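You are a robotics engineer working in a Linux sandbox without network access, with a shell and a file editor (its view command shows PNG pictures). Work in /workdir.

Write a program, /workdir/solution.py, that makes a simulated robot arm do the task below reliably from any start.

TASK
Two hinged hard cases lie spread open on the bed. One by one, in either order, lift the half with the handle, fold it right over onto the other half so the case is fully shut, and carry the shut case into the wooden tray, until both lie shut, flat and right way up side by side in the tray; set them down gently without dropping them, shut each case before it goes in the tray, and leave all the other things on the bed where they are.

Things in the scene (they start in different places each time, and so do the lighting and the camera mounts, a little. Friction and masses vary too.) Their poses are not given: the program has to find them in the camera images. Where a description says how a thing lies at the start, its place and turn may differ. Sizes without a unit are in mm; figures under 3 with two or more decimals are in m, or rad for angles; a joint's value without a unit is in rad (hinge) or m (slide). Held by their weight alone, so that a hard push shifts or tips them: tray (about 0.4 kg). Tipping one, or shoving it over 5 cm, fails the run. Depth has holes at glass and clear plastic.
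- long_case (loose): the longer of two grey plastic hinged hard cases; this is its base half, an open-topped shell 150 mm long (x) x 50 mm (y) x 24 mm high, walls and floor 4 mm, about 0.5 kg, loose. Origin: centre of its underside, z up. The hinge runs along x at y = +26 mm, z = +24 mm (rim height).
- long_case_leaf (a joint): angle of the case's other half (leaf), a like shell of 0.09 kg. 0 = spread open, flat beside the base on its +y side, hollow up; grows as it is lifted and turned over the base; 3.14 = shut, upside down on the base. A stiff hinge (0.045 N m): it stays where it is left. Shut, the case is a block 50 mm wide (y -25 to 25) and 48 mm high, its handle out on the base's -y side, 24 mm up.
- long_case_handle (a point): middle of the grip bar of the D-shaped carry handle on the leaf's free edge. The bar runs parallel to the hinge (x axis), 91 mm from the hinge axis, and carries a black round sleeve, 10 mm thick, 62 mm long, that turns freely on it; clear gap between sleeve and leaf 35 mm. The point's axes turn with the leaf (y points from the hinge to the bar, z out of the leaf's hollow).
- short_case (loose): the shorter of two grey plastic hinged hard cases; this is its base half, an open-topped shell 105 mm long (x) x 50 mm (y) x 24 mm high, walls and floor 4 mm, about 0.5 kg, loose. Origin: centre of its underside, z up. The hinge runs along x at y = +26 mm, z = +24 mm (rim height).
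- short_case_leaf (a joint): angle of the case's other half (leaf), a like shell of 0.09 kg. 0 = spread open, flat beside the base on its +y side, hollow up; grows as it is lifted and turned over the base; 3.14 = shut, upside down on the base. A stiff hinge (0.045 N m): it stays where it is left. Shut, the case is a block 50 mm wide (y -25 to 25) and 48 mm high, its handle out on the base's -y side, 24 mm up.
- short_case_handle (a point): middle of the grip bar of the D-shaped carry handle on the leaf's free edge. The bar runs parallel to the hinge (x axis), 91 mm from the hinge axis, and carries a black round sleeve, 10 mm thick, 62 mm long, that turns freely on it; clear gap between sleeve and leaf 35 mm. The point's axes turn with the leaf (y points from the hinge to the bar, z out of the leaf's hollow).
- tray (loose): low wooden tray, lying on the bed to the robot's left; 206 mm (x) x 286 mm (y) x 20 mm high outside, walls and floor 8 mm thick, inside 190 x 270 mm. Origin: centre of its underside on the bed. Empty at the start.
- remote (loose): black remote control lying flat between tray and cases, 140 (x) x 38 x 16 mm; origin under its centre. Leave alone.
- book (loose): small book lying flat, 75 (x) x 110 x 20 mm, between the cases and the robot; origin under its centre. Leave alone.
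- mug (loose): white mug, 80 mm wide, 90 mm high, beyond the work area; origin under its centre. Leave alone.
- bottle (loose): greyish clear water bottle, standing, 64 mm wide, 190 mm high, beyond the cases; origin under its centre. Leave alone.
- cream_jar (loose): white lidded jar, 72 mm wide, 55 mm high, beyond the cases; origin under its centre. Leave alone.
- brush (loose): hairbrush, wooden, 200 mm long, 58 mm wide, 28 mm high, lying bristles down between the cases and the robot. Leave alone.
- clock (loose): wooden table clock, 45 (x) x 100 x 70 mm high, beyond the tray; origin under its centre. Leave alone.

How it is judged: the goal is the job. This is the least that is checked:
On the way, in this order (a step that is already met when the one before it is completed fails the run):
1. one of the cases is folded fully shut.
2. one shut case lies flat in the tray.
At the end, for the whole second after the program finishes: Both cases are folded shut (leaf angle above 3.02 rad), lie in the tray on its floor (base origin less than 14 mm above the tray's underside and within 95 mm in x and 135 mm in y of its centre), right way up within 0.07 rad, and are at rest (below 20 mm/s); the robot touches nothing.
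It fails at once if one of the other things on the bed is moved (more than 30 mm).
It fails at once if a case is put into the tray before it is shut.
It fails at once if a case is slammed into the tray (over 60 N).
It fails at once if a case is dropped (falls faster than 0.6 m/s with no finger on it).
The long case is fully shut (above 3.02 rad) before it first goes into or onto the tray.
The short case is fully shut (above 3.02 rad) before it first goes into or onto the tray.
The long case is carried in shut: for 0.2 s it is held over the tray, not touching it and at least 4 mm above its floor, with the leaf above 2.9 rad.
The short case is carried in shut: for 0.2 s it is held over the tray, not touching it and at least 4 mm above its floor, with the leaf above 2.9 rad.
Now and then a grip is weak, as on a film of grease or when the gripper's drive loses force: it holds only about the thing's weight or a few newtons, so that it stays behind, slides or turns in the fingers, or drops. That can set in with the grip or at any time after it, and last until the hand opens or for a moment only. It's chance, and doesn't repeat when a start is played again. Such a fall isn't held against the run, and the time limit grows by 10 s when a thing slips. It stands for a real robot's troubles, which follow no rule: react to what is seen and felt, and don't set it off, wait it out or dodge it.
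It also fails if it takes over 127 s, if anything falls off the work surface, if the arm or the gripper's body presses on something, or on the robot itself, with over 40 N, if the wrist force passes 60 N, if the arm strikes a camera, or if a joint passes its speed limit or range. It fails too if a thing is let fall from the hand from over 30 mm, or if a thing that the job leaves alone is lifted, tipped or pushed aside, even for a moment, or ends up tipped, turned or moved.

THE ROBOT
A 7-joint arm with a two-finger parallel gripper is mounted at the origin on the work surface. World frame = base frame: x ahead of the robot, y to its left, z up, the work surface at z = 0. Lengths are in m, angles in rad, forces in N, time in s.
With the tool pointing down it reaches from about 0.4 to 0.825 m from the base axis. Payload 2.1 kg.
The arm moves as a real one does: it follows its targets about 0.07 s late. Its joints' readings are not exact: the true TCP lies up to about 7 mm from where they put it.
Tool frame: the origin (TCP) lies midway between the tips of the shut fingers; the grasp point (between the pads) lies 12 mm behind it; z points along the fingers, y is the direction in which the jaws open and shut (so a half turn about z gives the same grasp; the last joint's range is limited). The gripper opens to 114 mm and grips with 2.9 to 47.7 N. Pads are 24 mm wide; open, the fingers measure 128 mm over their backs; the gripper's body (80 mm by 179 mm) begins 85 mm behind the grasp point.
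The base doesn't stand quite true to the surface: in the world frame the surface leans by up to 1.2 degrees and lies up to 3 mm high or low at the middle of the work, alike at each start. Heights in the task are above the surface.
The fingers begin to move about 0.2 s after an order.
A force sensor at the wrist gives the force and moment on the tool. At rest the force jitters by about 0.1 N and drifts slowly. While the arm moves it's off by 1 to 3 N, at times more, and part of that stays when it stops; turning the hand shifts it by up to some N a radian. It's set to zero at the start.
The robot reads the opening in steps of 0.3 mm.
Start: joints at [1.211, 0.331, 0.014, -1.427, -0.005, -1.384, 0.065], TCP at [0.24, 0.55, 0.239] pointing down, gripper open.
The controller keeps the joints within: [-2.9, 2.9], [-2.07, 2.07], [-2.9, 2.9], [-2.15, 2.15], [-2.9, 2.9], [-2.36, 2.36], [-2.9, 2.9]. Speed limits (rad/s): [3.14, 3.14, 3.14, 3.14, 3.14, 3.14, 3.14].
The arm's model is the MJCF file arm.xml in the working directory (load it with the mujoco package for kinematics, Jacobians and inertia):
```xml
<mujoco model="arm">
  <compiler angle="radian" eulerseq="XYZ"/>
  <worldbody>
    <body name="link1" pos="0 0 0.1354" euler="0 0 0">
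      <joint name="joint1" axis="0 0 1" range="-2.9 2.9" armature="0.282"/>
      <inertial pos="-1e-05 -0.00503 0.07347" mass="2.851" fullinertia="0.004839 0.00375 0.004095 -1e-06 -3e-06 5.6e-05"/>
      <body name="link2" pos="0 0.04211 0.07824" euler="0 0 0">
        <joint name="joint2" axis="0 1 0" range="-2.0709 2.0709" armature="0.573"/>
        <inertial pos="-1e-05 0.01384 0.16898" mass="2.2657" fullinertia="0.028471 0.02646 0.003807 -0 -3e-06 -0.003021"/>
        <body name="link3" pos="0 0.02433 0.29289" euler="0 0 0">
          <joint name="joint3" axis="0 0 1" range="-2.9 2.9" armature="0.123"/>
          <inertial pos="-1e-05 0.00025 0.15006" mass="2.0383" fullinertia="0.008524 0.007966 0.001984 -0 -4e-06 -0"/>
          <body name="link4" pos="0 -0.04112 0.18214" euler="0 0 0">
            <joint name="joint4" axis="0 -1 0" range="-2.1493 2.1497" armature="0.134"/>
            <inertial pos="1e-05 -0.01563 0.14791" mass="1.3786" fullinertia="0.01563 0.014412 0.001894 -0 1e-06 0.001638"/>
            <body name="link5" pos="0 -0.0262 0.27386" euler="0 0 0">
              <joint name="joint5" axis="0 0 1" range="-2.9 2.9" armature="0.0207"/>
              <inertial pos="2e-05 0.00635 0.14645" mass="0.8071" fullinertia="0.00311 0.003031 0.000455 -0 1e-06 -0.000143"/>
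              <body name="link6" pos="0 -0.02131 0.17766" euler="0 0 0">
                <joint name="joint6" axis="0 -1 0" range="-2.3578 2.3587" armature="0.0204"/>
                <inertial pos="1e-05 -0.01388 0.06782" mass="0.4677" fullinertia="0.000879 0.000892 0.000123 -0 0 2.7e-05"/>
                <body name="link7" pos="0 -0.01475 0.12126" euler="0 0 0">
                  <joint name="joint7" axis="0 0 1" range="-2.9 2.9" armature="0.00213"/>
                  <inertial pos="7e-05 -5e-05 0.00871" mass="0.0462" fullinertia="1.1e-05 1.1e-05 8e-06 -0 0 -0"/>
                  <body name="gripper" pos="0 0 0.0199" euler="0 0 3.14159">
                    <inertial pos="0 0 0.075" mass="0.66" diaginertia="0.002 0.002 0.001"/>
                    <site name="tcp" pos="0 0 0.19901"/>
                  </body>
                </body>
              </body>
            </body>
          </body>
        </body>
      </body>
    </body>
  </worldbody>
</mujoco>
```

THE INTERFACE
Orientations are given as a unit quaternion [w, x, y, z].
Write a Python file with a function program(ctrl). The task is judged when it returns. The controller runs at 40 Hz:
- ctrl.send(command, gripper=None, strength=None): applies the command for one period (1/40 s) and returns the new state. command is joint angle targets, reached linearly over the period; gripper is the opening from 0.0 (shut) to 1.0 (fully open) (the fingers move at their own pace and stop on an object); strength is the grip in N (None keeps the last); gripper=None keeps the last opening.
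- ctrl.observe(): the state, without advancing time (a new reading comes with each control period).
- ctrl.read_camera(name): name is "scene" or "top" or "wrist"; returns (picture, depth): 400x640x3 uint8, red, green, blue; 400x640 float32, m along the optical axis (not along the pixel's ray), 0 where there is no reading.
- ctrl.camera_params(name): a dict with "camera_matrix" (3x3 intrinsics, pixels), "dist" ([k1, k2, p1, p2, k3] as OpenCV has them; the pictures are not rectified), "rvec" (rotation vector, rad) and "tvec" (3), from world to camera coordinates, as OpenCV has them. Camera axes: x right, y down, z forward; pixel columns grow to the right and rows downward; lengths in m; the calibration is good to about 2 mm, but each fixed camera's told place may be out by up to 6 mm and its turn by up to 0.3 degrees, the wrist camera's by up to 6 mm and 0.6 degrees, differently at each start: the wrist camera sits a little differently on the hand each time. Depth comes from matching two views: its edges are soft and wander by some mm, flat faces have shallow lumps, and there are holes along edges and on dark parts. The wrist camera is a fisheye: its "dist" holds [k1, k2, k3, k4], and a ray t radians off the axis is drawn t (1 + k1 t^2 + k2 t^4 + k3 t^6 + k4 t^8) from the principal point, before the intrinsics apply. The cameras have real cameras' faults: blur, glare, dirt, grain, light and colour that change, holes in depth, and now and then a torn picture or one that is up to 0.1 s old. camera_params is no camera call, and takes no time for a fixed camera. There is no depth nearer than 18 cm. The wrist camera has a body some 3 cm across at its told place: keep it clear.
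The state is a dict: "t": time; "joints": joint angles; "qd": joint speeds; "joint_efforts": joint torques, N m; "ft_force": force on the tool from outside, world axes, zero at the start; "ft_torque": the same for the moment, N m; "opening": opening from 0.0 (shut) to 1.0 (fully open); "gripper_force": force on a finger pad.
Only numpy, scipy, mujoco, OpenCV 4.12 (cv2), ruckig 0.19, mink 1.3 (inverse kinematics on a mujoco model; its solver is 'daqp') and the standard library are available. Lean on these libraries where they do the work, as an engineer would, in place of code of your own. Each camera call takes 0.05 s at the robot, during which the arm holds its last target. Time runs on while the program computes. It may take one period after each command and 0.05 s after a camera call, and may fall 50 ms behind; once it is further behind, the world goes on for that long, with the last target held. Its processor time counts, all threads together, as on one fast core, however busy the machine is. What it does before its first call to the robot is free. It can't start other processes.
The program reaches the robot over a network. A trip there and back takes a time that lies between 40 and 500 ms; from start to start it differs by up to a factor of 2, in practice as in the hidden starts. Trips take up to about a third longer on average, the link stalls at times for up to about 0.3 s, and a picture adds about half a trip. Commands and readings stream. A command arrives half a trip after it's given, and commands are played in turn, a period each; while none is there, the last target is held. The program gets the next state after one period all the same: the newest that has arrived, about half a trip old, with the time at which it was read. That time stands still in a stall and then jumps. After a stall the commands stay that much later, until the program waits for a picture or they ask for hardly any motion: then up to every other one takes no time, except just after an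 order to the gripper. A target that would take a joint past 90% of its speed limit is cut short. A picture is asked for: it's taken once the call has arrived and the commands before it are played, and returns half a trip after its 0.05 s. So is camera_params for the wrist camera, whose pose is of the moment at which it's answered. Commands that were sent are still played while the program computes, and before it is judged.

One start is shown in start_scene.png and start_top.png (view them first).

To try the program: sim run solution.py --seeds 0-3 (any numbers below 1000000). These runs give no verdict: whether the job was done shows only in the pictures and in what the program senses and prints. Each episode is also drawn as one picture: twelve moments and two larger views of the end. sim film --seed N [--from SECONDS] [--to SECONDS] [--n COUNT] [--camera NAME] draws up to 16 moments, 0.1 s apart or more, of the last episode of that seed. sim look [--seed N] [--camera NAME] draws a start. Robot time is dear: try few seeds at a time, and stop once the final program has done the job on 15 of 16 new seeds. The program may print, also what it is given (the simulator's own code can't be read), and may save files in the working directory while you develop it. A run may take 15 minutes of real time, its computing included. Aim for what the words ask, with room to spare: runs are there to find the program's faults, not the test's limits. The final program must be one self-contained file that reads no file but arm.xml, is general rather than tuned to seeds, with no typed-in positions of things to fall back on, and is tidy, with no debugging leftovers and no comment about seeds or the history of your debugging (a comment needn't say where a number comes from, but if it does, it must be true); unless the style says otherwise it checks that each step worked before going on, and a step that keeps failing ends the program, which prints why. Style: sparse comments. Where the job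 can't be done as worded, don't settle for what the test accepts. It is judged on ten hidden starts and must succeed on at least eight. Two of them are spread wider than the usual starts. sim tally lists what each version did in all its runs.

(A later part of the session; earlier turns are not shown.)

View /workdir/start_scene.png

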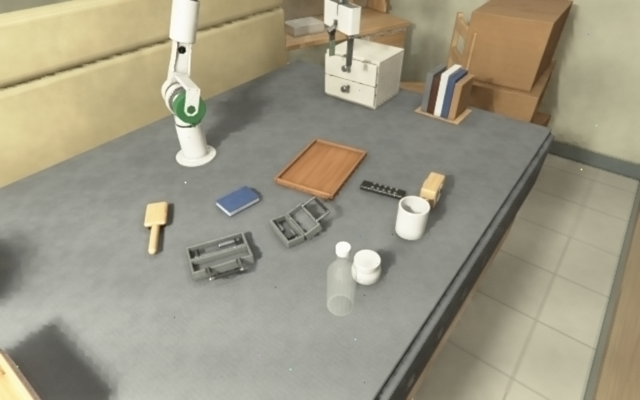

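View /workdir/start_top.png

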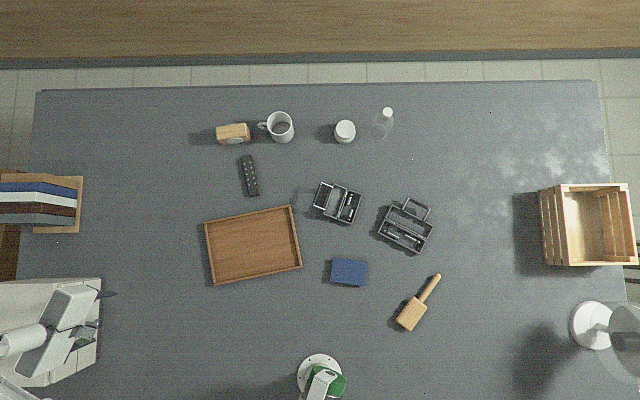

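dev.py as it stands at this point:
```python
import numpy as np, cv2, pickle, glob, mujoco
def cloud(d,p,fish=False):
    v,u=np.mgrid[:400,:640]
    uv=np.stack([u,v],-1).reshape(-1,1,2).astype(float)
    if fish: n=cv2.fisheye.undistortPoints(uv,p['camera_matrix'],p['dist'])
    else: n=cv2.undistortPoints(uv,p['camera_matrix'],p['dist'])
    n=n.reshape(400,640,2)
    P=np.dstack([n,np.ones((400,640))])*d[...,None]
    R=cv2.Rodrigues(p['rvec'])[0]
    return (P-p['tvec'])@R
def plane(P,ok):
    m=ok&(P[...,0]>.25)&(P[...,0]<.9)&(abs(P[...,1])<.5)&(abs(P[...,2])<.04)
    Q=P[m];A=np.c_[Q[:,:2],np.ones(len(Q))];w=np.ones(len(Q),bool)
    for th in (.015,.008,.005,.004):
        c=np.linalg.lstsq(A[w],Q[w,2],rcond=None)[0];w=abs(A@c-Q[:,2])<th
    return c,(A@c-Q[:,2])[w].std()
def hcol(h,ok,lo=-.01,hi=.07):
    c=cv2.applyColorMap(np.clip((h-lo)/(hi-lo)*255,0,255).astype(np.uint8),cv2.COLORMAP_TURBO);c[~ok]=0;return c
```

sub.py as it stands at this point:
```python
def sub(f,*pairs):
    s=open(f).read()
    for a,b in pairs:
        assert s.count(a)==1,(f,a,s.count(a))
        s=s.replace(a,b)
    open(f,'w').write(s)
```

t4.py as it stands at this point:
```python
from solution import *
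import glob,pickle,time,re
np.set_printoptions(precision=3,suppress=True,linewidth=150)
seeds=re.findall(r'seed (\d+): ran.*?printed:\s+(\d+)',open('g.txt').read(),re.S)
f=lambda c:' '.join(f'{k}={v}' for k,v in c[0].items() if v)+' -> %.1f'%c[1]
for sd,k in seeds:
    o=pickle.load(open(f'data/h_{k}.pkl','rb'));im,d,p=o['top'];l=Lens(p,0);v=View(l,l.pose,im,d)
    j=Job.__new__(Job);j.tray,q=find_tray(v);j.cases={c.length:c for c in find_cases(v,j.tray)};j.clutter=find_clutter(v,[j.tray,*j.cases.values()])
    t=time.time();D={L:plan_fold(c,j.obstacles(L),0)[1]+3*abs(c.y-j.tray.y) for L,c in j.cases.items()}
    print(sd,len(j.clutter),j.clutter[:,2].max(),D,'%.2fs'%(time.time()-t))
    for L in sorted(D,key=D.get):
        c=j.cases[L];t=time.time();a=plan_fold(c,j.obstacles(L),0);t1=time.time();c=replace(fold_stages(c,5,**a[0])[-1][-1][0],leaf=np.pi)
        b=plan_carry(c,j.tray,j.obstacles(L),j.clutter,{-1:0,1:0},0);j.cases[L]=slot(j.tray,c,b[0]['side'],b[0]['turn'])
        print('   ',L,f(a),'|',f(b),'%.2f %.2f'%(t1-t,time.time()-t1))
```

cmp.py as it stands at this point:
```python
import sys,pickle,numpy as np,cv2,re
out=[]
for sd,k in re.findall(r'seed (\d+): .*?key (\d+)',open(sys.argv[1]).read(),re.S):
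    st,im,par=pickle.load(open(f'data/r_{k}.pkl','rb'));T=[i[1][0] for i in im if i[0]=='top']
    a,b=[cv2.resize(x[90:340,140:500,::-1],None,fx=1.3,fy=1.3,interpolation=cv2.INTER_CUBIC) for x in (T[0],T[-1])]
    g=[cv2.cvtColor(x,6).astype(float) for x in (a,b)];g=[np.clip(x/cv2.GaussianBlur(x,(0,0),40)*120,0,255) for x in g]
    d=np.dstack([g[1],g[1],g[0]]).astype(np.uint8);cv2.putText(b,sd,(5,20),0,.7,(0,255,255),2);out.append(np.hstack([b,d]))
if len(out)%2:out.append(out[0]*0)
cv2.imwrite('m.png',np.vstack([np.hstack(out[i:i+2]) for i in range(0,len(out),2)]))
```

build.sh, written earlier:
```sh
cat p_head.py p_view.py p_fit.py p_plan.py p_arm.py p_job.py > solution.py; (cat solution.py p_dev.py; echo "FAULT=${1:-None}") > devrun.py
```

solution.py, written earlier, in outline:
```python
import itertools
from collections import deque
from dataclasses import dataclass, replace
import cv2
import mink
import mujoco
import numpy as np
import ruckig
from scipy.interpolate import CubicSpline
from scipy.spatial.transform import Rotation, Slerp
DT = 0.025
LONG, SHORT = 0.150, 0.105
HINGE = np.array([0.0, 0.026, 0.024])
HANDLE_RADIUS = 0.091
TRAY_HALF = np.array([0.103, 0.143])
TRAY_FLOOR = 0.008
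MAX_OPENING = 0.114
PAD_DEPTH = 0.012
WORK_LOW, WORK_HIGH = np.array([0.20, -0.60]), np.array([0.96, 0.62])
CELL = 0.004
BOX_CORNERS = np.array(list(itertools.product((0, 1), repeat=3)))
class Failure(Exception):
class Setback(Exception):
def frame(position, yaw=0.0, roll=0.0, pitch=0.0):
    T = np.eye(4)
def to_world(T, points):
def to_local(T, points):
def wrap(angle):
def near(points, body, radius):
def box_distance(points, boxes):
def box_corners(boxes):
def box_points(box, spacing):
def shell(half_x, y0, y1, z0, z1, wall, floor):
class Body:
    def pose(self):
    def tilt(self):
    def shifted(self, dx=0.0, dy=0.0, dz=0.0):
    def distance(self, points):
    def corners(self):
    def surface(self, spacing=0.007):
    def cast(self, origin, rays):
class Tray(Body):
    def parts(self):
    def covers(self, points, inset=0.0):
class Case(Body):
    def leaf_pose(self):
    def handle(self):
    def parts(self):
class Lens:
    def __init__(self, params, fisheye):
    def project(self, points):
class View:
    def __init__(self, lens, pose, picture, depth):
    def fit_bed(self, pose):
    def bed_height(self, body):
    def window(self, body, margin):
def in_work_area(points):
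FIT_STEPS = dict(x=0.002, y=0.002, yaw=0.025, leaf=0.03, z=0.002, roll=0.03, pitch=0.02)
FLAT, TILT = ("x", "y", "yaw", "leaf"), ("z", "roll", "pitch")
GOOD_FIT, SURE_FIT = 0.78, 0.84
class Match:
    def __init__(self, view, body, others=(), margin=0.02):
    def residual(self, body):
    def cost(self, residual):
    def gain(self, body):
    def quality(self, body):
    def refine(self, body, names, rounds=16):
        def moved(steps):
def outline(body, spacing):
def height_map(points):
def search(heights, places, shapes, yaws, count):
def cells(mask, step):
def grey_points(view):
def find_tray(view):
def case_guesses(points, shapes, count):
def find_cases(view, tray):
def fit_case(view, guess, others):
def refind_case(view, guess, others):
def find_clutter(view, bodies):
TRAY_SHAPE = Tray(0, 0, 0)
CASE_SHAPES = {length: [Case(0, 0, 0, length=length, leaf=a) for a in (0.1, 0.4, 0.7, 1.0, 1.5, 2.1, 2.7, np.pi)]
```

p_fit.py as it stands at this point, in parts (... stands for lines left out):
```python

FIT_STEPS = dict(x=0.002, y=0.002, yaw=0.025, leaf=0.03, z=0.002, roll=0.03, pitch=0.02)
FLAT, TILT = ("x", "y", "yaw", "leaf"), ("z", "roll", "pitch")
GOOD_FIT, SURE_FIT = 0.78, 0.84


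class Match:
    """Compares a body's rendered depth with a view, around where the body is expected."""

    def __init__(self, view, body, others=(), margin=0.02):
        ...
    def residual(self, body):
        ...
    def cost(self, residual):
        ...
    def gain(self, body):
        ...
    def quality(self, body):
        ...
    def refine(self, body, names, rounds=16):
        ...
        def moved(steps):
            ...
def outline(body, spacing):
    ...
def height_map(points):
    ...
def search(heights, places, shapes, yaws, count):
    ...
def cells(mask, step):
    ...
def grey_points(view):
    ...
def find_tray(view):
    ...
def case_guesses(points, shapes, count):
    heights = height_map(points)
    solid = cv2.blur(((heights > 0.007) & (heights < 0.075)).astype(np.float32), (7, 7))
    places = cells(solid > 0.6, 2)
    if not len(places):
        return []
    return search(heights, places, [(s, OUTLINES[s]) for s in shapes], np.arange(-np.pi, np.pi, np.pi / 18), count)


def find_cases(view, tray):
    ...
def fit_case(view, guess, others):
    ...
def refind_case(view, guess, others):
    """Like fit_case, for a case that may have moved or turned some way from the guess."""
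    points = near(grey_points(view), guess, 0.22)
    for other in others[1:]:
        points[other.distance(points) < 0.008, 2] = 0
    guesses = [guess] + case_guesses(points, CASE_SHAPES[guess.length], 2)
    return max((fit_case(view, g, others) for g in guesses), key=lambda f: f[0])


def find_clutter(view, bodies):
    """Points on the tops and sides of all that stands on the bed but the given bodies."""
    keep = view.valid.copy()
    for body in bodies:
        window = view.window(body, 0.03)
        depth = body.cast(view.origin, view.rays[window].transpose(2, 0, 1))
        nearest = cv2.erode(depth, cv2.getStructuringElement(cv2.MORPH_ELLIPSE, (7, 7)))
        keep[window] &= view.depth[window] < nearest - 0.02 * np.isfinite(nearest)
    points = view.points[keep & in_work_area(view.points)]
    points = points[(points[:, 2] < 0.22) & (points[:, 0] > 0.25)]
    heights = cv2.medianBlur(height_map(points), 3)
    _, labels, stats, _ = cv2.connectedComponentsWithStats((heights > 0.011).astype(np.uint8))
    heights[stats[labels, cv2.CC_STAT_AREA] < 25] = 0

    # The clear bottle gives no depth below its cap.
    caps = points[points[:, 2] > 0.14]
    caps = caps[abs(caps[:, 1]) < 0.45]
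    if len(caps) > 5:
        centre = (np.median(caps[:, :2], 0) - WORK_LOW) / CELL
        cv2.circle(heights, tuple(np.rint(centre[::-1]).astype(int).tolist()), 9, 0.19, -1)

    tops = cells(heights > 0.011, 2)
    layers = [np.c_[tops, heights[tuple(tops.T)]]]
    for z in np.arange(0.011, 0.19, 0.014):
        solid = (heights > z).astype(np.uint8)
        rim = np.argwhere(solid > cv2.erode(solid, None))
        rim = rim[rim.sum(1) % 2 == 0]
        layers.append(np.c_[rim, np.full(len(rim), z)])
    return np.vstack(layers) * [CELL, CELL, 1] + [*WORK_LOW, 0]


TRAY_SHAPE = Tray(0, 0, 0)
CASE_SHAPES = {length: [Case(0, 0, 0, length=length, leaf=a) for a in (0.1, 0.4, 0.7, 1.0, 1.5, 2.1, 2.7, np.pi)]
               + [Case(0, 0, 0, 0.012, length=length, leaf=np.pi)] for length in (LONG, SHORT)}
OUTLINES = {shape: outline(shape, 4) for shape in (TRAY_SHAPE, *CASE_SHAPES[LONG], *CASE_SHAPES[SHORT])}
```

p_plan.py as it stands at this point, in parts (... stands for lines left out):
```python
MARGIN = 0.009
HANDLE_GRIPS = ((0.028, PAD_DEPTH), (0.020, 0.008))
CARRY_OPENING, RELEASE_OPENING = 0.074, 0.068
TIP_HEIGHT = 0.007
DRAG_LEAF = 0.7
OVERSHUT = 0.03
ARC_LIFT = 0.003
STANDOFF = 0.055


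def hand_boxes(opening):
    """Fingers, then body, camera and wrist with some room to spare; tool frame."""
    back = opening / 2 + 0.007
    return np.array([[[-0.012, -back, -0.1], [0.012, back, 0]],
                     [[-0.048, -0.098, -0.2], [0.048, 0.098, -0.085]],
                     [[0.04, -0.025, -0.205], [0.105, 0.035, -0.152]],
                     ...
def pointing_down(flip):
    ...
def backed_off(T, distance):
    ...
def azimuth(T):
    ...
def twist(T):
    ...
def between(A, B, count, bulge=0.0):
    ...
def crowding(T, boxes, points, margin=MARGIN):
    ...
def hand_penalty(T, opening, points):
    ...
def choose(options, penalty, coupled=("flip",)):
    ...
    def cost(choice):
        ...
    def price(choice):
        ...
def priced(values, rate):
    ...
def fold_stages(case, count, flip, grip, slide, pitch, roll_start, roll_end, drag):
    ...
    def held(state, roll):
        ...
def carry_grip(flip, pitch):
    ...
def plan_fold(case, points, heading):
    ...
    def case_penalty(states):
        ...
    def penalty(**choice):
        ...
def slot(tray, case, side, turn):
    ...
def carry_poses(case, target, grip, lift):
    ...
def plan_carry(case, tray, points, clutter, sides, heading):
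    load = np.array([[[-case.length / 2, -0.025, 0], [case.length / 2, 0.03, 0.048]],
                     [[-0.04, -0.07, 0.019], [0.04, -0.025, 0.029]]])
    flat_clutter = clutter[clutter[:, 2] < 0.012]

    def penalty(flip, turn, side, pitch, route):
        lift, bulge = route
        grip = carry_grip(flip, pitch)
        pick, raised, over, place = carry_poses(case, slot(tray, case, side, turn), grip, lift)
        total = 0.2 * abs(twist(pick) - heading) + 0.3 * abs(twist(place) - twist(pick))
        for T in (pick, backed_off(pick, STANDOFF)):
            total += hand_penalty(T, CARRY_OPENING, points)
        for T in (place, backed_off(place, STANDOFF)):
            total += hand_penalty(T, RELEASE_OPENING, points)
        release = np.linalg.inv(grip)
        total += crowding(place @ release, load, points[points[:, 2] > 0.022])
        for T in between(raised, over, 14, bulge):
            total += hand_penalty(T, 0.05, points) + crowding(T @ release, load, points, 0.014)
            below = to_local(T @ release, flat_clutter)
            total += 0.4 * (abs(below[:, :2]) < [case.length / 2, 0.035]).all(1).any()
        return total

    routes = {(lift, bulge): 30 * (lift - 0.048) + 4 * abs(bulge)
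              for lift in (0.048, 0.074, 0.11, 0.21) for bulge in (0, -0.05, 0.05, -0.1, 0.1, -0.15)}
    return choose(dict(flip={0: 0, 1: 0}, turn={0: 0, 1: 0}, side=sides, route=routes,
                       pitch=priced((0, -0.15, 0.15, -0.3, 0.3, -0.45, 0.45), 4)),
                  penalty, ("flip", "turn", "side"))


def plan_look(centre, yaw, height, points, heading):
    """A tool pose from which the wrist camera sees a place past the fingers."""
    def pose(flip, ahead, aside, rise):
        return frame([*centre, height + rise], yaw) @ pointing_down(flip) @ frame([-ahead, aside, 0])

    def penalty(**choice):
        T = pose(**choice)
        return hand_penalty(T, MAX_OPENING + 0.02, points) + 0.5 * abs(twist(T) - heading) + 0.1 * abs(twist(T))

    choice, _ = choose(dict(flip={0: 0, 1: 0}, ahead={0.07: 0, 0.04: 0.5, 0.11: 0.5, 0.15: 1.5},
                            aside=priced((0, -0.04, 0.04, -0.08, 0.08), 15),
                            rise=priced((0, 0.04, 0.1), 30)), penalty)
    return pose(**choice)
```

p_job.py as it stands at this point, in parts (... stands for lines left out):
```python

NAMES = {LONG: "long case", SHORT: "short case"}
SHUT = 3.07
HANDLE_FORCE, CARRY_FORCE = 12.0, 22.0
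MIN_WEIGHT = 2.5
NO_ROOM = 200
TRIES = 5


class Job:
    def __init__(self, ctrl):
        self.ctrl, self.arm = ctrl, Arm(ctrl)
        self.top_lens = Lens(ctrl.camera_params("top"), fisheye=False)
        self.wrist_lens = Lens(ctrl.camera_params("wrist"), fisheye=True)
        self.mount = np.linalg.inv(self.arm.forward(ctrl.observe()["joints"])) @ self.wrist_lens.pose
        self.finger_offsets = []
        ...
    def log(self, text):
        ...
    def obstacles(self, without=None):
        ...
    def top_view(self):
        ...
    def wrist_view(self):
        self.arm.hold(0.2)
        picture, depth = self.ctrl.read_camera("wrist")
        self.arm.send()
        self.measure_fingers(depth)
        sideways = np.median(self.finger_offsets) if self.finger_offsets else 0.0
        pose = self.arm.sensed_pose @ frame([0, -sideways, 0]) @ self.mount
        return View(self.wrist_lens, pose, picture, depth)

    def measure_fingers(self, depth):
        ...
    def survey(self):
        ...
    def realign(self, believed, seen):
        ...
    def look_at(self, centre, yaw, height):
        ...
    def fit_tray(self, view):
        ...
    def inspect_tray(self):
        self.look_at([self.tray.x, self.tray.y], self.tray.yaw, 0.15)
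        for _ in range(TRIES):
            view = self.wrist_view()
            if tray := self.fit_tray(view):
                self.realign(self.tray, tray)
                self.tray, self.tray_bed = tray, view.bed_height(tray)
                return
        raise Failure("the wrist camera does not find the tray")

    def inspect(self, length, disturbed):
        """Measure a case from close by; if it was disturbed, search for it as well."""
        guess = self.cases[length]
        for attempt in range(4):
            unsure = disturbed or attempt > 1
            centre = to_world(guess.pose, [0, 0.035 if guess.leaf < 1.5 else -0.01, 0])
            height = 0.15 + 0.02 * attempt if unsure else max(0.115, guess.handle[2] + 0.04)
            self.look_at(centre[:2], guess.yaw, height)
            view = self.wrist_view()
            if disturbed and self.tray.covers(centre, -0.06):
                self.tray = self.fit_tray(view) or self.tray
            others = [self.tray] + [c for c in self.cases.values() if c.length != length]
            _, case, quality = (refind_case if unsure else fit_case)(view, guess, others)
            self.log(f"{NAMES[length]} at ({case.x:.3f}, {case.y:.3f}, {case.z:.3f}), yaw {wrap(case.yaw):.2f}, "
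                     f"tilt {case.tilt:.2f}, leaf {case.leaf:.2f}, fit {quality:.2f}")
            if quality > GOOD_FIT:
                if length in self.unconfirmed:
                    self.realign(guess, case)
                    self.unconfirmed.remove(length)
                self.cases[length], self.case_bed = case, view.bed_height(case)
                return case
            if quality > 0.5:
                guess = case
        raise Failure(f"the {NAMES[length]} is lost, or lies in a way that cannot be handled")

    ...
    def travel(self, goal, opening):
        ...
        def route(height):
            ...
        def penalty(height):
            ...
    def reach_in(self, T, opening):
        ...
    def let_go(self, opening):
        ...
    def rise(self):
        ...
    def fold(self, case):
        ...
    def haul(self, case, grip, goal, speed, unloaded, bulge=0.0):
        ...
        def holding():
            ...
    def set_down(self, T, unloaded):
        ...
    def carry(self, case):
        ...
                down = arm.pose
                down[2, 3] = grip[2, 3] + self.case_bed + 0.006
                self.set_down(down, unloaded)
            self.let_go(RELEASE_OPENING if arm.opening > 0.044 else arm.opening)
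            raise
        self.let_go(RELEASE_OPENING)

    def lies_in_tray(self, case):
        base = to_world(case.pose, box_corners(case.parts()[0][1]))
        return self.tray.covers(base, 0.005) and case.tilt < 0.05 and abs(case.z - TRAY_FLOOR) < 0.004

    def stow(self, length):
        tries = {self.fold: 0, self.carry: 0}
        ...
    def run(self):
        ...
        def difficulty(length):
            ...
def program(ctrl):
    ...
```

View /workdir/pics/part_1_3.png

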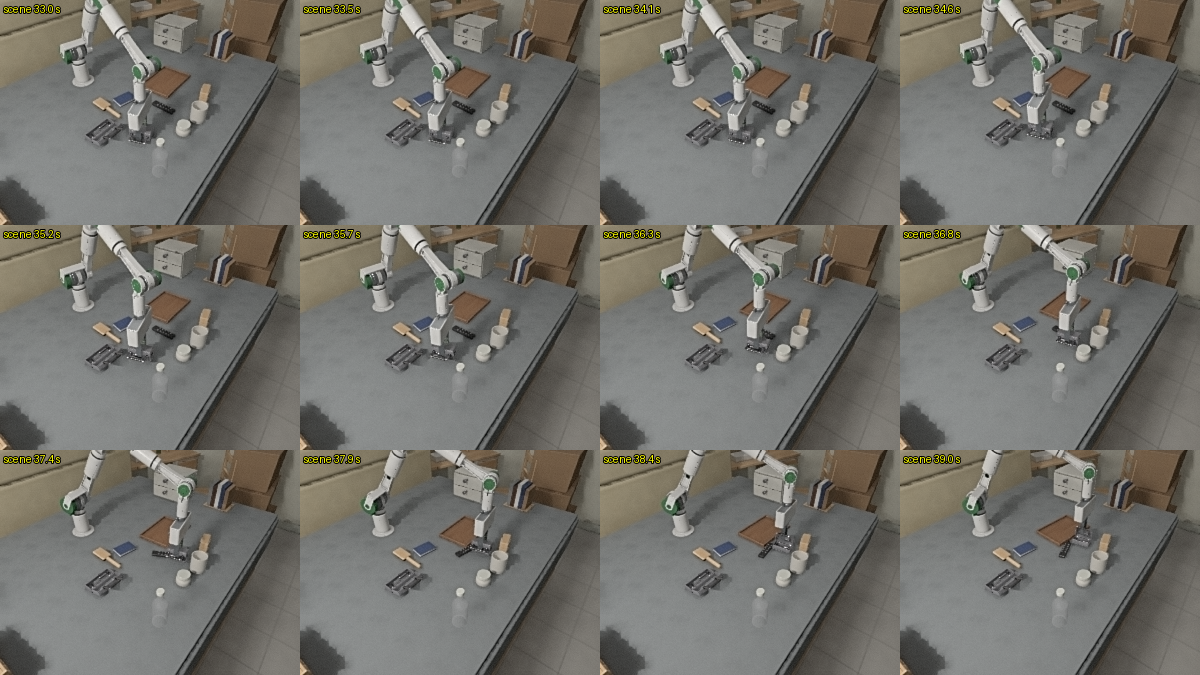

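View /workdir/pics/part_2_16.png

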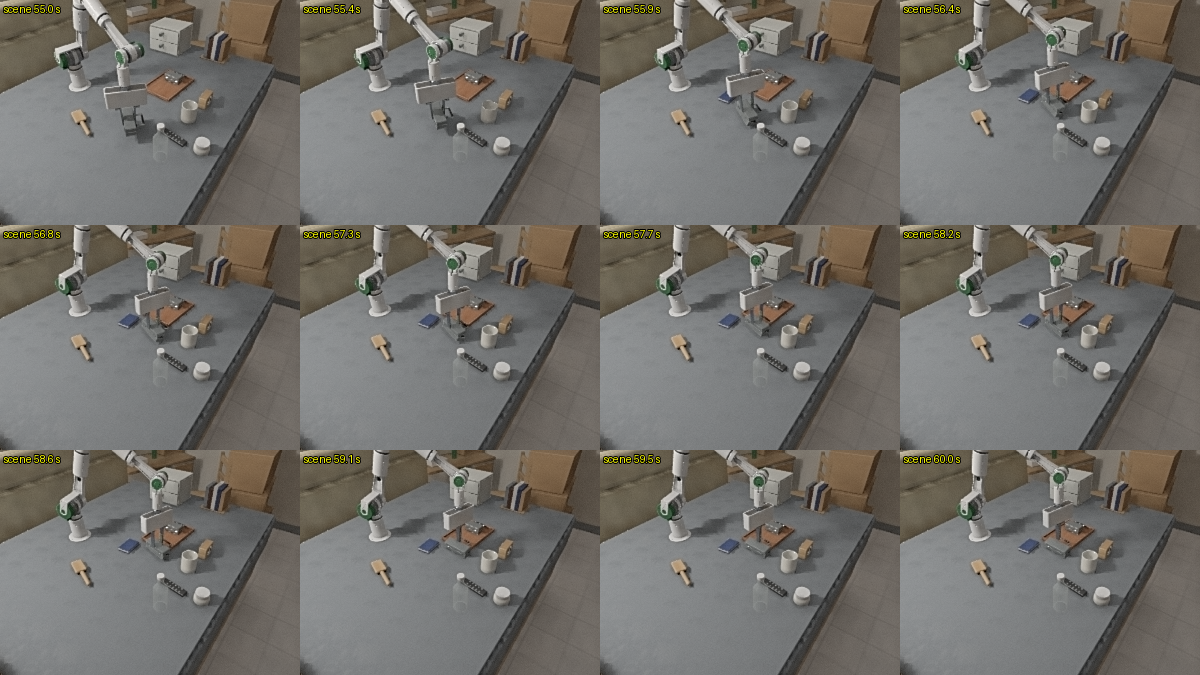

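```bash
cd /workdir; cat > t8.py <<'E'
from solution import *
import pickle,core0,sys
from dev import hcol
st,im,par=pickle.load(open(f'data/r_17513969.pkl','rb'))
W=[i for i in im if i[0]=='wrist'];l=Lens(par['wrist'],1);mount=np.linalg.inv(core0.fk(st[0][3]['joints']))@l.pose
tl=Lens(par['top'],0);tray=find_tray(View(tl,tl.pose,*im[-1][1]))[0];rows=[]
for w in W[-4::3]:
    v=View(l,core0.fk(w[2]['joints'])@mount,*w[1])
    for g in (Case(.571,.258,.06,length=SHORT,leaf=1.45),):
        for lf in (1,1.3,1.6,1.9):print(fit_case(v,replace(g,leaf=lf),[tray]))
        c=fit_case(v,g,[tray])[1]
        w=v.window(c,.06);rays=np.ascontiguousarray(v.rays[w].transpose(2,0,1));d=np.minimum(c.cast(v.origin,rays),-v.origin[2]/rays[2]);h=d*rays[2]+v.origin[2]
        r=[v.picture[w][...,::-1],hcol(v.points[w][...,2],v.valid[w],0,.12),hcol(h,h>-1,0,.12)]
        rows.append(np.hstack([cv2.resize(a,(450,450),interpolation=cv2.INTER_NEAREST) for a in r]))
cv2.imwrite('m.png',np.vstack(rows))
E
python t8.py | sed 's/np.float64//g'
```

View /workdir/m.png

```text
(np.float32(-222.47447), Case(x=(0.5717016919673013), y=(0.24568659170925838), yaw=(0.061884752451896834), z=(-0.004089239308203277), roll=(0.0689268843030489), pitch=(0.009576315795978018), length=0.105, leaf=(0.3293364624007508)), (0.12760581174984206))
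(np.float32(427.6831), Case(x=(0.572059177776716), y=(0.25405611860900534), yaw=(0.10359443925499043), z=0.0, roll=0.0, pitch=0.0, length=0.105, leaf=(1.4973321281493326)), (0.4554794520547945))
(np.float32(481.7898), Case(x=(0.5711759598121633), y=(0.2613439956833979), yaw=(0.11857413330186228), z=0.0, roll=0.0, pitch=0.0, length=0.105, leaf=(1.591610172476759)), (0.4284937466014138))
(np.float32(1203.6052), Case(x=(0.5709689698235286), y=(0.26597055908380646), yaw=(0.10290147296017711), z=0.0, roll=0.0, pitch=0.0, length=0.105, leaf=(1.9192118249682264)), (0.7836192584394023))
(np.float32(-109.23001), Case(x=(0.5722257215551406), y=(0.23949859402323523), yaw=(0.0972544642031065), z=(-0.005345681170946387), roll=(0.07742234981938452), pitch=(0.06785335041678878), length=0.105, leaf=(0.062255470813568206)), (0.15911485774499473))
(np.float32(275.11618), Case(x=(0.5715545691818948), y=(0.25500649607537035), yaw=(0.10542476596115669), z=(1.8360169598896146e-05), roll=(0.08356025299328566), pitch=(0.007385454262593612), length=0.105, leaf=(1.3929692081966694)), (0.42122610415293343))
(np.float32(912.1211), Case(x=(0.5710004103293569), y=(0.2681844822488173), yaw=(0.10629908677787045), z=0.0, roll=0.0, pitch=0.0, length=0.105, leaf=(1.9127124636268236)), (0.8307453416149069))
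(np.float32(895.5756), Case(x=(0.5708983346191708), y=(0.26834641430401596), yaw=(0.10042528165133924), z=0.0, roll=0.0, pitch=0.0, length=0.105, leaf=(1.9260090591710346)), (0.8107896794370602))
```

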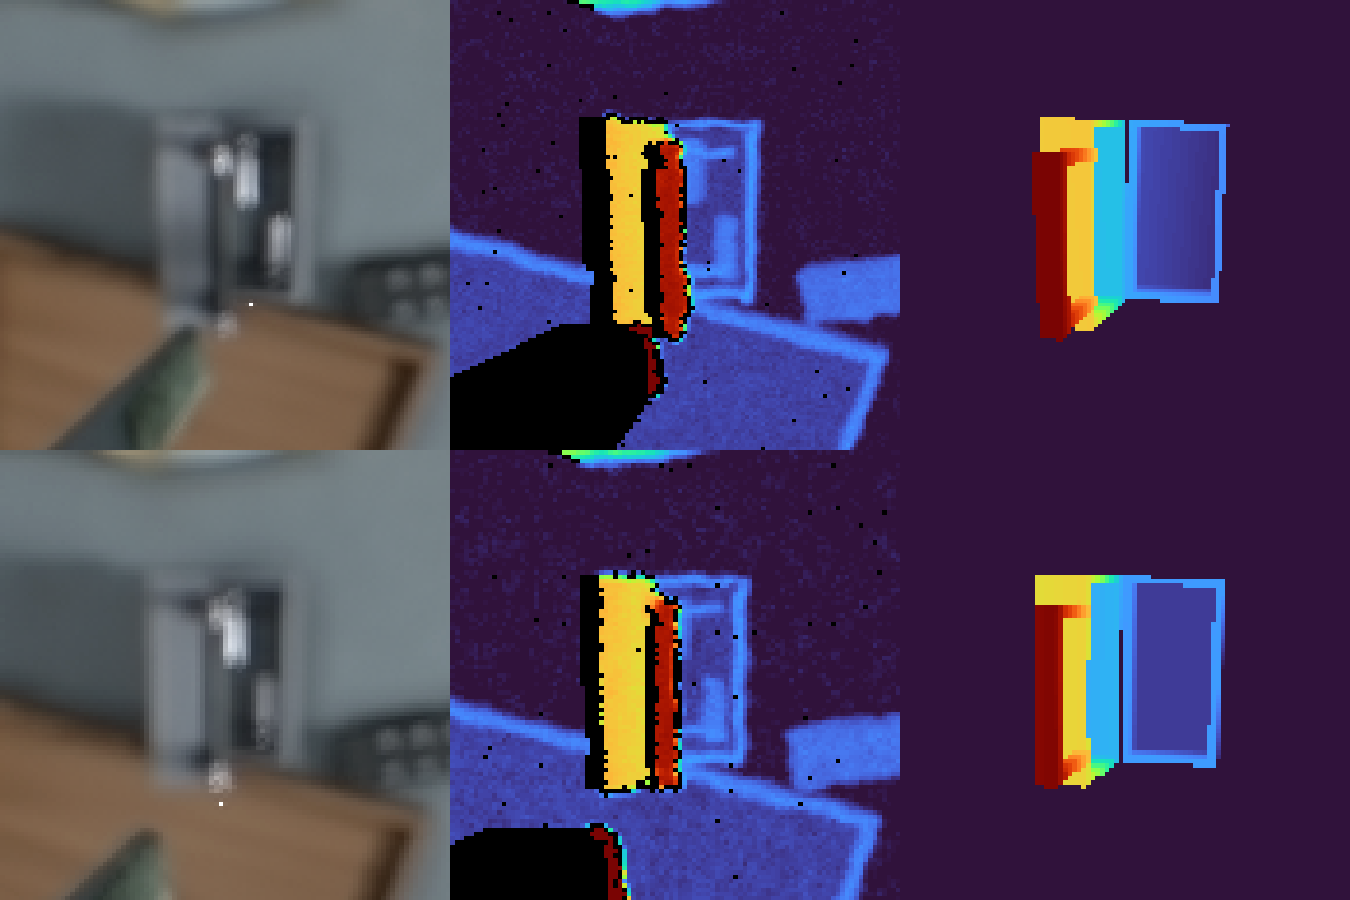

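```bash
cd /workdir; python - <<'E'
from sub import sub
sub('p_fit.py',('GOOD_FIT, SURE_FIT = 0.78, 0.84','GOOD_FIT, SURE_FIT = 0.75, 0.84'),
('''    solid = cv2.blur(((heights > 0.007) & (heights < 0.075)).astype(np.float32), (7, 7))
    places = cells(solid > 0.6, 2)
''','''    places = cells(cv2.blur((heights > 0.007).astype(np.float32), (11, 11)) > 0.5, 2)
'''),
('''    guesses = [guess] + case_guesses(points, CASE_SHAPES[guess.length], 2)
    return max((fit_case(view, g, others) for g in guesses), key=lambda f: f[0])
''','''    starts = []
    for rough in [guess] + case_guesses(points, CASE_SHAPES[guess.length], 3):
        match = Match(view, rough, others, 0.06)
        empty = match.cost(match.residual(None))
        trials = [replace(rough.shifted(*(d * rough.pose[:2, 1])), leaf=leaf)
                  for d in (-0.009, 0, 0.009) for leaf in np.linspace(0, np.pi, 19)]
        starts.append(max(((empty - match.cost(match.residual(c)), c) for c in trials), key=lambda s: s[0]))
    starts.sort(key=lambda s: -s[0])
    return max((fit_case(view, start, others) for _, start in starts[:2]), key=lambda f: f[0])
'''),('(0.1, 0.4, 0.7, 1.0, 1.5, 2.1, 2.7, np.pi)]','LEAVES]'),
('TRAY_SHAPE = ','LEAVES = (0.1, 0.4, 0.7, 1.0, 1.35, 1.7, 2.05, 2.4, 2.8, np.pi)\nTRAY_SHAPE = '),
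('''def find_clutter(''','''def sag(view, pose):
    """How far a held case hangs below its pose, going by its handle; nil if that is too near for depth."""
    local = to_local(np.array(pose, np.float32), view.points[CENTRE])
    inside = ((local > [-0.05, -0.085, -0.03]) & (local < [0.05, -0.04, 0.04])).all(-1) & view.valid[CENTRE]
    inside = cv2.erode(inside.astype(np.uint8), np.ones((2, 2))) > 0
    return 0.028 - np.median(local[inside, 2]) if inside.sum() > 25 else 0.0


def find_clutter('''.replace('[CENTRE]','')))
sub('p_plan.py',('30 * (lift - 0.048)','30 * (lift - LIFT)'),('(0.048, 0.074, 0.11, 0.21)','(LIFT, 0.11, 0.15, 0.21)'),
('STANDOFF = 0.055\n','STANDOFF = 0.055\nLIFT = 0.082  # a case that slips and hangs open still clears the low things\n'),
('total += 0.4 * (abs(below','total += 0.6 * (abs(below'),
('''def plan_look(''','''def plan_put_back(case, tray, points):
    """The nearest spot of bare bed with room for a case that may hang open."""
    room = np.array([[[-case.length / 2, -0.085, 0], [case.length / 2, 0.075, 0.2]]])

    def cost(spot):
        radius = np.hypot(spot.x, spot.y)
        return (crowding(spot.pose, room, points) + 100 * tray.covers(spot.pose[:3, 3])
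                + 100 * (not 0.44 < radius < 0.74) + 10 * np.hypot(spot.x - case.x, spot.y - case.y))

    steps = np.linspace(-0.3, 0.3, 21)
    return min((replace(case.shifted(dx, dy), z=0.0) for dx in steps for dy in steps), key=cost)


def plan_look('''))
s=open('p_job.py').read()
a=s.index('    def haul(');b=s.index('    def lies_in_tray')
s=s[:a]+'''    def check_load(self, load, tolerance):
        """With the arm at rest, make sure that the case has not slid down in the fingers."""
        self.arm.settle()
        view = self.wrist_view()
        load.sag = sag(view, frame([0, 0, -view.bed_height(load.case)]) @ load.pose)
        self.log(f"sag {load.sag:.4f} w {load.weight:.1f}")
        if not load.secure() or load.sag > tolerance:
            raise Setback("the case slipped in the fingers")

    def set_down(self, T, load):
        """Lower the case towards T until it stands on something; False if it never does."""
        arm = self.arm
        landed = lambda: load.weight < 1.5 or load.lost
        if not arm.move(frame([0, 0, 0.005 + max(load.sag, 0)]) @ T, 0.06, landed, ramp=0.2):
            # Touched early: with a light grip the case can level itself and slide back up.
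            arm.send(strength=LIGHT_FORCE)
            landed = lambda: load.weight < -6 or load.lost
            arm.move(frame([0, 0, 0.005]) @ T, 0.015, landed, ramp=0.15)
        arm.move(frame([0, 0, -0.012]) @ T, 0.005, landed, ramp=0.1)
        if not landed():
            arm.settle()
        touched = load.weight < 1.5
        rest = arm.pose
        rest[2, 3] = max(rest[2, 3], arm.sensed_pose[2, 3] - 0.001)
        arm.move(rest, 0.03, ramp=0.1)
        return touched

    def put_back(self, load):
        """Get a slipping case on to the bed. One that hangs open is drawn hinge first, so it lands flat."""
        arm = self.arm
        if load.lost or load.weight < 0.7:
            return
        if load.weight > MIN_WEIGHT:
            spot = plan_put_back(load.case, self.tray, self.obstacles(load.length))
            arm.move(replace(spot, z=load.pose[2, 3]).pose @ load.grip, 0.2, lambda: not load.hanging())
            arm.move(replace(spot, z=load.pose[2, 3] - 0.025).pose @ load.grip, 0.06, lambda: not load.hanging())
        if not load.lost:
            below = load.case.shifted(dz=self.case_bed + np.clip(load.sag, 0, 0.02) - 0.003)
            if load.sag > SAG_LIMIT or load.weight < MIN_WEIGHT or abs(arm.opening - load.width) > 0.001:
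                below = below.shifted(*(0.035 * below.pose[:2, 1]))
            arm.move(below.pose @ load.grip, 0.03, lambda: load.weight < -3 or load.lost)
            self.cases[load.length] = load.case

    def carry(self, case):
        arm = self.arm
        # The first case goes to the far side, so that the second need not pass over it.
        sides = {side: 0.0 if self.stowed else 1.0 - side * np.sign(np.cos(self.tray.yaw)) for side in (-1, 1)}
        choice, cost = plan_carry(case, self.tray, self.obstacles(case.length), self.clutter, sides, twist(arm.pose))
        self.log(f"carrying the {NAMES[case.length]} {choice} {cost:.1f}")
        if cost > NO_ROOM:
            raise Failure(f"there is no room to carry the {NAMES[case.length]} into the tray")
        lift, bulge = choice["route"]
        grip = carry_grip(choice["flip"], choice["pitch"])
        target = slot(self.tray, case, choice["side"], choice["turn"])
        pick, raised, over, place = carry_poses(case, target, grip, lift)
        pick, raised = (frame([0, 0, self.case_bed]) @ T for T in (pick, raised))
        over, place = (frame([0, 0, self.tray_bed]) @ T for T in (over, place))
        self.reach_in(pick, CARRY_OPENING)
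        load = Load(arm, case, grip)
        try:
            if not load.grasp():
                raise Setback("there is no firm grip on the case")
            arm.move(raised, 0.12, lambda: load.lost)
            self.check_load(load, SAG_LIMIT / 2)
            for _ in range(TRIES):
                arrived = arm.move(over, 0.25, lambda: not load.secure(), bulge, 0.6)
                self.check_load(load, SAG_LIMIT)
                if arrived:
                    break
                bulge /= 2
            else:
                raise Setback("the grip keeps giving way")
            if not self.set_down(place, load):
                raise Setback("the tray's floor was not felt")
            self.cases[case.length] = target
        except Setback:
            self.cases[case.length] = load.last_held
            self.put_back(load)
            raise
        finally:
            self.let_go(max(RELEASE_OPENING if not load.lost else 0.03, arm.opening + 0.012))

'''+s[b:]
s=s.replace('''class Job:''','''class Load:
    """A shut case in the fingers, as far as the robot can feel it."""

    def __init__(self, arm, case, grip):
        self.arm, self.length, self.grip = arm, case.length, grip
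        self.unloaded = arm.force[2]
        self.width = self.sag = 0.0
        self.last_held = case

    @property
    def pose(self):
        return self.arm.sensed_pose @ np.linalg.inv(self.grip)

    @property
    def case(self):
        """The case as it would lie on the bed under the hand."""
        T = self.pose
        return Case(*T[:2, 3], np.arctan2(T[1, 0], T[0, 0]), length=self.length, leaf=np.pi)

    @property
    def weight(self):
        return self.unloaded - self.arm.force[2]

    @property
    def lost(self):
        return self.arm.opening < 0.044

    def firm(self):
        return self.arm.state["gripper_force"] > 0.4 * CARRY_FORCE

    def grasp(self):
        self.width = self.arm.grip(0, CARRY_FORCE)
        return 0.047 < self.width < 0.055 and self.firm()

    def hanging(self):
        if self.lost or self.weight < MIN_WEIGHT:
            return False
        self.last_held = self.case
        return True

    def secure(self):
        return self.hanging() and self.firm() and self.arm.opening < self.width + 0.001


class Job:''').replace('HANDLE_FORCE, CARRY_FORCE = 12.0, 22.0','LIGHT_FORCE, HANDLE_FORCE, CARRY_FORCE = 8.0, 12.0, 24.0').replace('MIN_WEIGHT = 2.5','MIN_WEIGHT = 3.3\nSAG_LIMIT = 0.014')
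s=s.replace('''        picture, depth = self.ctrl.read_camera("wrist")''','''        picture, depth = self.ctrl.read_camera("wrist")''')
open('p_job.py','w').write(s)
sub('p_job.py',('''            self.cases[load.length] = load.case
''','''            load.last_held = load.case
'''),('''            self.cases[case.length] = load.last_held
            self.put_back(load)
''','''            self.put_back(load)
            self.cases[case.length] = load.last_held
'''),('''        self.arm.settle()
        view = self.wrist_view()''','''        view = self.wrist_view()'''))
E
sh build.sh "{2:(1.1,99,'weak'),4:(3.9,99,'weak')}"; OMP_NUM_THREADS=1 python t4.py | grep -v '^[0-9]' | sed 's/.*->.*|//' | paste - - | cut -c1-190;  sim run devrun.py --seeds 3,16 > o.txt 2>&1; sed "s/'//g" o.txt; python cmp.py o.txt
```

View /workdir/m.png

```text
 turn=1 side=-1 route=(0.082, 0.05) -> 1.6 0.01 0.14	 flip=1 side=1 route=(0.082, 0) -> 1.9 0.01 0.15
 flip=1 turn=1 side=-1 route=(0.11, 0.05) -> 1.7 0.01 0.16	 flip=1 side=1 route=(0.082, 0.05) -> 3.3 0.43 1.00
 flip=1 turn=1 side=-1 route=(0.082, 0.1) pitch=-0.15 -> 3.1 0.37 0.99	 side=1 route=(0.082, 0) -> 0.7 0.06 0.14
 flip=1 side=-1 route=(0.082, -0.15) -> 1.4 0.01 0.16	 turn=1 side=1 route=(0.082, 0) -> 1.7 0.01 0.22
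 flip=1 side=1 route=(0.082, 0) -> 0.2 0.02 0.08	 flip=1 side=-1 route=(0.082, 0) -> 0.2 0.02 0.07
 flip=1 side=1 route=(0.082, 0) -> 1.6 0.02 0.23	 side=-1 route=(0.082, -0.1) -> 1.0 0.01 0.19
 flip=1 turn=1 side=-1 route=(0.082, 0) -> 0.3 0.02 0.11	 turn=1 side=1 route=(0.082, -0.15) -> 3.1 0.02 0.97
 side=1 route=(0.082, 0) -> 0.4 0.02 0.10	 flip=1 turn=1 side=-1 route=(0.082, -0.05) -> 0.4 0.01 0.09
 side=1 route=(0.082, 0) -> 1.6 0.02 0.18	 flip=1 turn=1 side=-1 route=(0.082, -0.05) -> 2.6 0.11 0.91
 flip=1 side=-1 route=(0.082, -0.15) -> 1.5 0.69 0.19	 flip=1 turn=1 side=1 route=(0.082, 0) pitch=0.15 -> 9.5 0.46 1.37
 flip=1 turn=1 side=-1 route=(0.082, 0) -> 0.1 0.01 0.07	 turn=1 side=1 route=(0.082, -0.05) -> 0.9 0.01 0.15
 flip=1 turn=1 side=-1 route=(0.082, -0.15) -> 1.7 0.02 0.21	 flip=1 side=1 route=(0.082, 0.05) -> 2.3 0.02 0.98
 turn=1 side=1 route=(0.082, 0.05) -> 3.1 0.04 0.77	 flip=1 turn=1 side=-1 route=(0.082, 0) -> 2.2 0.02 0.66
 turn=1 side=-1 route=(0.082, 0) -> 0.6 0.02 0.13	 flip=1 turn=1 side=1 route=(0.082, 0.1) -> 1.7 0.04 0.18
 side=-1 route=(0.11, 0.05) -> 2.1 0.02 0.64	 side=1 route=(0.082, 0) -> 2.1 0.68 1.36
 flip=1 side=-1 route=(0.082, 0) -> 3.4 0.01 0.54	 flip=1 side=1 route=(0.082, -0.05) -> 2.6 0.01 0.61
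 flip=1 side=1 route=(0.082, 0) -> 0.6 0.02 0.12	 flip=1 side=-1 route=(0.082, 0) -> 0.2 0.01 0.08
 flip=1 turn=1 side=1 route=(0.082, 0) -> 0.2 0.02 0.10	 side=-1 route=(0.082, 0.05) -> 1.4 0.29 0.20
 side=-1 route=(0.082, 0) -> 0.6 0.02 0.17	 turn=1 side=1 route=(0.082, 0) -> 0.1 0.02 0.08
seed 3: ran (88.97 s, 3.67 s of it while the program computed)
  peaks (forces smoothed over 0.04 s; joint_speed as a share of its limit): {wrist_N: 16.11, joint_speed: 0.35}
  printed:
       7.9 s  short case at (0.603, -0.143, 0.000), yaw 0.32, tilt 0.00, leaf 0.46, fit 0.88
       7.9 s  folding the short case {flip: 0, roll_start: 0, roll_end: 0, pitch: 0, drag: 0, slide: 0, grip: 0} 0.0
      19.4 s  short case at (0.607, -0.141, 0.000), yaw 0.34, tilt 0.00, leaf 3.15, fit 0.93
      19.4 s  carrying the short case {flip: 0, turn: 0, side: 1, route: (0.082, 0.05), pitch: 0} 1.8
    INJECT (1.1, 99, weak) 23.775
      25.7 s  sag 0.0055 w 5.3
      30.9 s  the case slipped in the fingers
      33.4 s  short case at (0.596, -0.116, 0.000), yaw 0.33, tilt 0.00, leaf 3.14, fit 0.92
      33.4 s  carrying the short case {flip: 0, turn: 0, side: 1, route: (0.082, 0.05), pitch: 0} 1.8
      40.0 s  sag 0.0022 w 5.4
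      43.9 s  sag 0.0020 w 5.5
      51.5 s  short case at (0.440, 0.396, 0.008), yaw 0.04, tilt 0.00, leaf 3.14, fit 0.94
      54.6 s  long case at (0.428, -0.253, 0.000), yaw -1.58, tilt 0.00, leaf 0.40, fit 0.87
      54.6 s  folding the long case {flip: 0, roll_start: 0, roll_end: 0, pitch: 0, drag: 0, slide: 0, grip: 0} 0.0
    INJECT (3.9, 99, weak) 61.9833
      66.1 s  long case at (0.431, -0.251, 0.000), yaw -1.59, tilt 0.00, leaf 3.15, fit 0.94
      66.1 s  carrying the long case {flip: 0, turn: 0, side: -1, route: (0.082, 0.1), pitch: 0} 2.4
      72.8 s  sag 0.0022 w 7.2
      76.9 s  sag 0.0029 w 6.1
      84.7 s  long case at (0.446, 0.260, 0.008), yaw 0.03, tilt 0.00, leaf 3.14, fit 0.95
      84.7 s  both cases lie shut in the tray
    key 17513969
seed 16: stopped at 137.01 s: out of time (137.01 s, 7.99 s of it while the program computed)
  peaks (forces smoothed over 0.04 s; joint_speed as a share of its limit): {wrist_N: 7.24, joint_speed: 0.32}
  printed:
       7.5 s  short case at (0.545, 0.043, 0.000), yaw 3.14, tilt 0.00, leaf 0.61, fit 0.88
       7.5 s  folding the short case {flip: 1, roll_start: 0, roll_end: 0, pitch: 0, drag: 0, slide: 0, grip: 0} 0.0
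      18.8 s  short case at (0.546, 0.041, 0.000), yaw 3.14, tilt 0.00, leaf 3.13, fit 0.95
      18.8 s  carrying the short case {flip: 1, turn: 0, side: -1, route: (0.082, 0), pitch: 0} 0.2
    INJECT (1.1, 99, weak) 23.1167
      25.2 s  sag 0.0000 w -0.1
      27.0 s  the case slipped in the fingers
      28.6 s  short case at (0.546, 0.027, 0.000), yaw 3.14, tilt 0.00, leaf 2.53, fit 0.89
      28.6 s  folding the short case {flip: 1, roll_start: 0, roll_end: 0, pitch: 0, drag: 0, slide: 0, grip: 0} 0.0
      38.4 s  short case at (0.545, 0.025, 0.000), yaw 3.13, tilt 0.00, leaf 3.13, fit 0.95
      38.4 s  carrying the short case {flip: 1, turn: 0, side: -1, route: (0.082, 0), pitch: 0} 0.2
      44.6 s  sag 0.0000 w 6.4
    INJECT (3.9, 99, weak) 46.075
      47.4 s  sag 0.0000 w 0.1
      49.2 s  the case slipped in the fingers
      50.7 s  short case at (0.475, 0.334, 0.008), yaw 3.09, tilt 0.00, leaf 2.72, fit 0.92
      50.7 s  folding the short case {flip: 1, roll_start: 0, roll_end: 0, pitch: 0, drag: 0, slide: 0, grip: 0} 0.0
      60.4 s  short case at (0.475, 0.335, 0.008), yaw 3.08, tilt 0.00, leaf 3.13, fit 0.95
      63.3 s  long case at (0.520, -0.190, 0.000), yaw 2.29, tilt 0.00, leaf 0.46, fit 0.88
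      63.3 s  folding the long case {flip: 1, roll_start: 0, roll_end: 0, pitch: 0, drag: 0, slide: 0, grip: 0} 0.0
      74.8 s  long case at (0.521, -0.192, 0.000), yaw 2.29, tilt 0.00, leaf 3.13, fit 0.95
      74.8 s  carrying the long case {flip: 1, turn: 0, side: 1, route: (0.082, 0), pitch: 0} 17.4
      81.3 s  sag 0.0000 w 6.0
      84.8 s  sag 0.0543 w 6.2
      91.1 s  the case slipped in the fingers
      93.5 s  long case at (0.493, 0.032, 0.000), yaw 3.07, tilt 0.00, leaf 3.13, fit 0.95
      93.5 s  carrying the long case {flip: 1, turn: 0, side: 1, route: (0.082, 0), pitch: 0} 17.5
     100.7 s  sag 0.0000 w 6.5
     103.1 s  sag 0.0543 w 5.5
     109.5 s  the case slipped in the fingers
     111.8 s  long case at (0.493, 0.032, 0.000), yaw 3.07, tilt 0.00, leaf 3.13, fit 0.94
     111.8 s  carrying the long case {flip: 1, turn: 0, side: 1, route: (0.082, 0), pitch: 0} 17.5
     119.2 s  sag 0.0000 w 5.2
     121.6 s  sag 0.0543 w 6.1
     128.0 s  the case slipped in the fingers
     130.3 s  long case at (0.491, 0.032, 0.000), yaw 3.09, tilt 0.00, leaf 3.13, fit 0.95
     130.3 s  carrying the long case {flip: 1, turn: 0, side: 1, route: (0.082, 0), pitch: 0} 17.5
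    key 17398849
seed 3 drawn, picture: /workdir/pics/film_39_3.png
seed 16 drawn, picture: /workdir/pics/film_39_16.png
2 run
```

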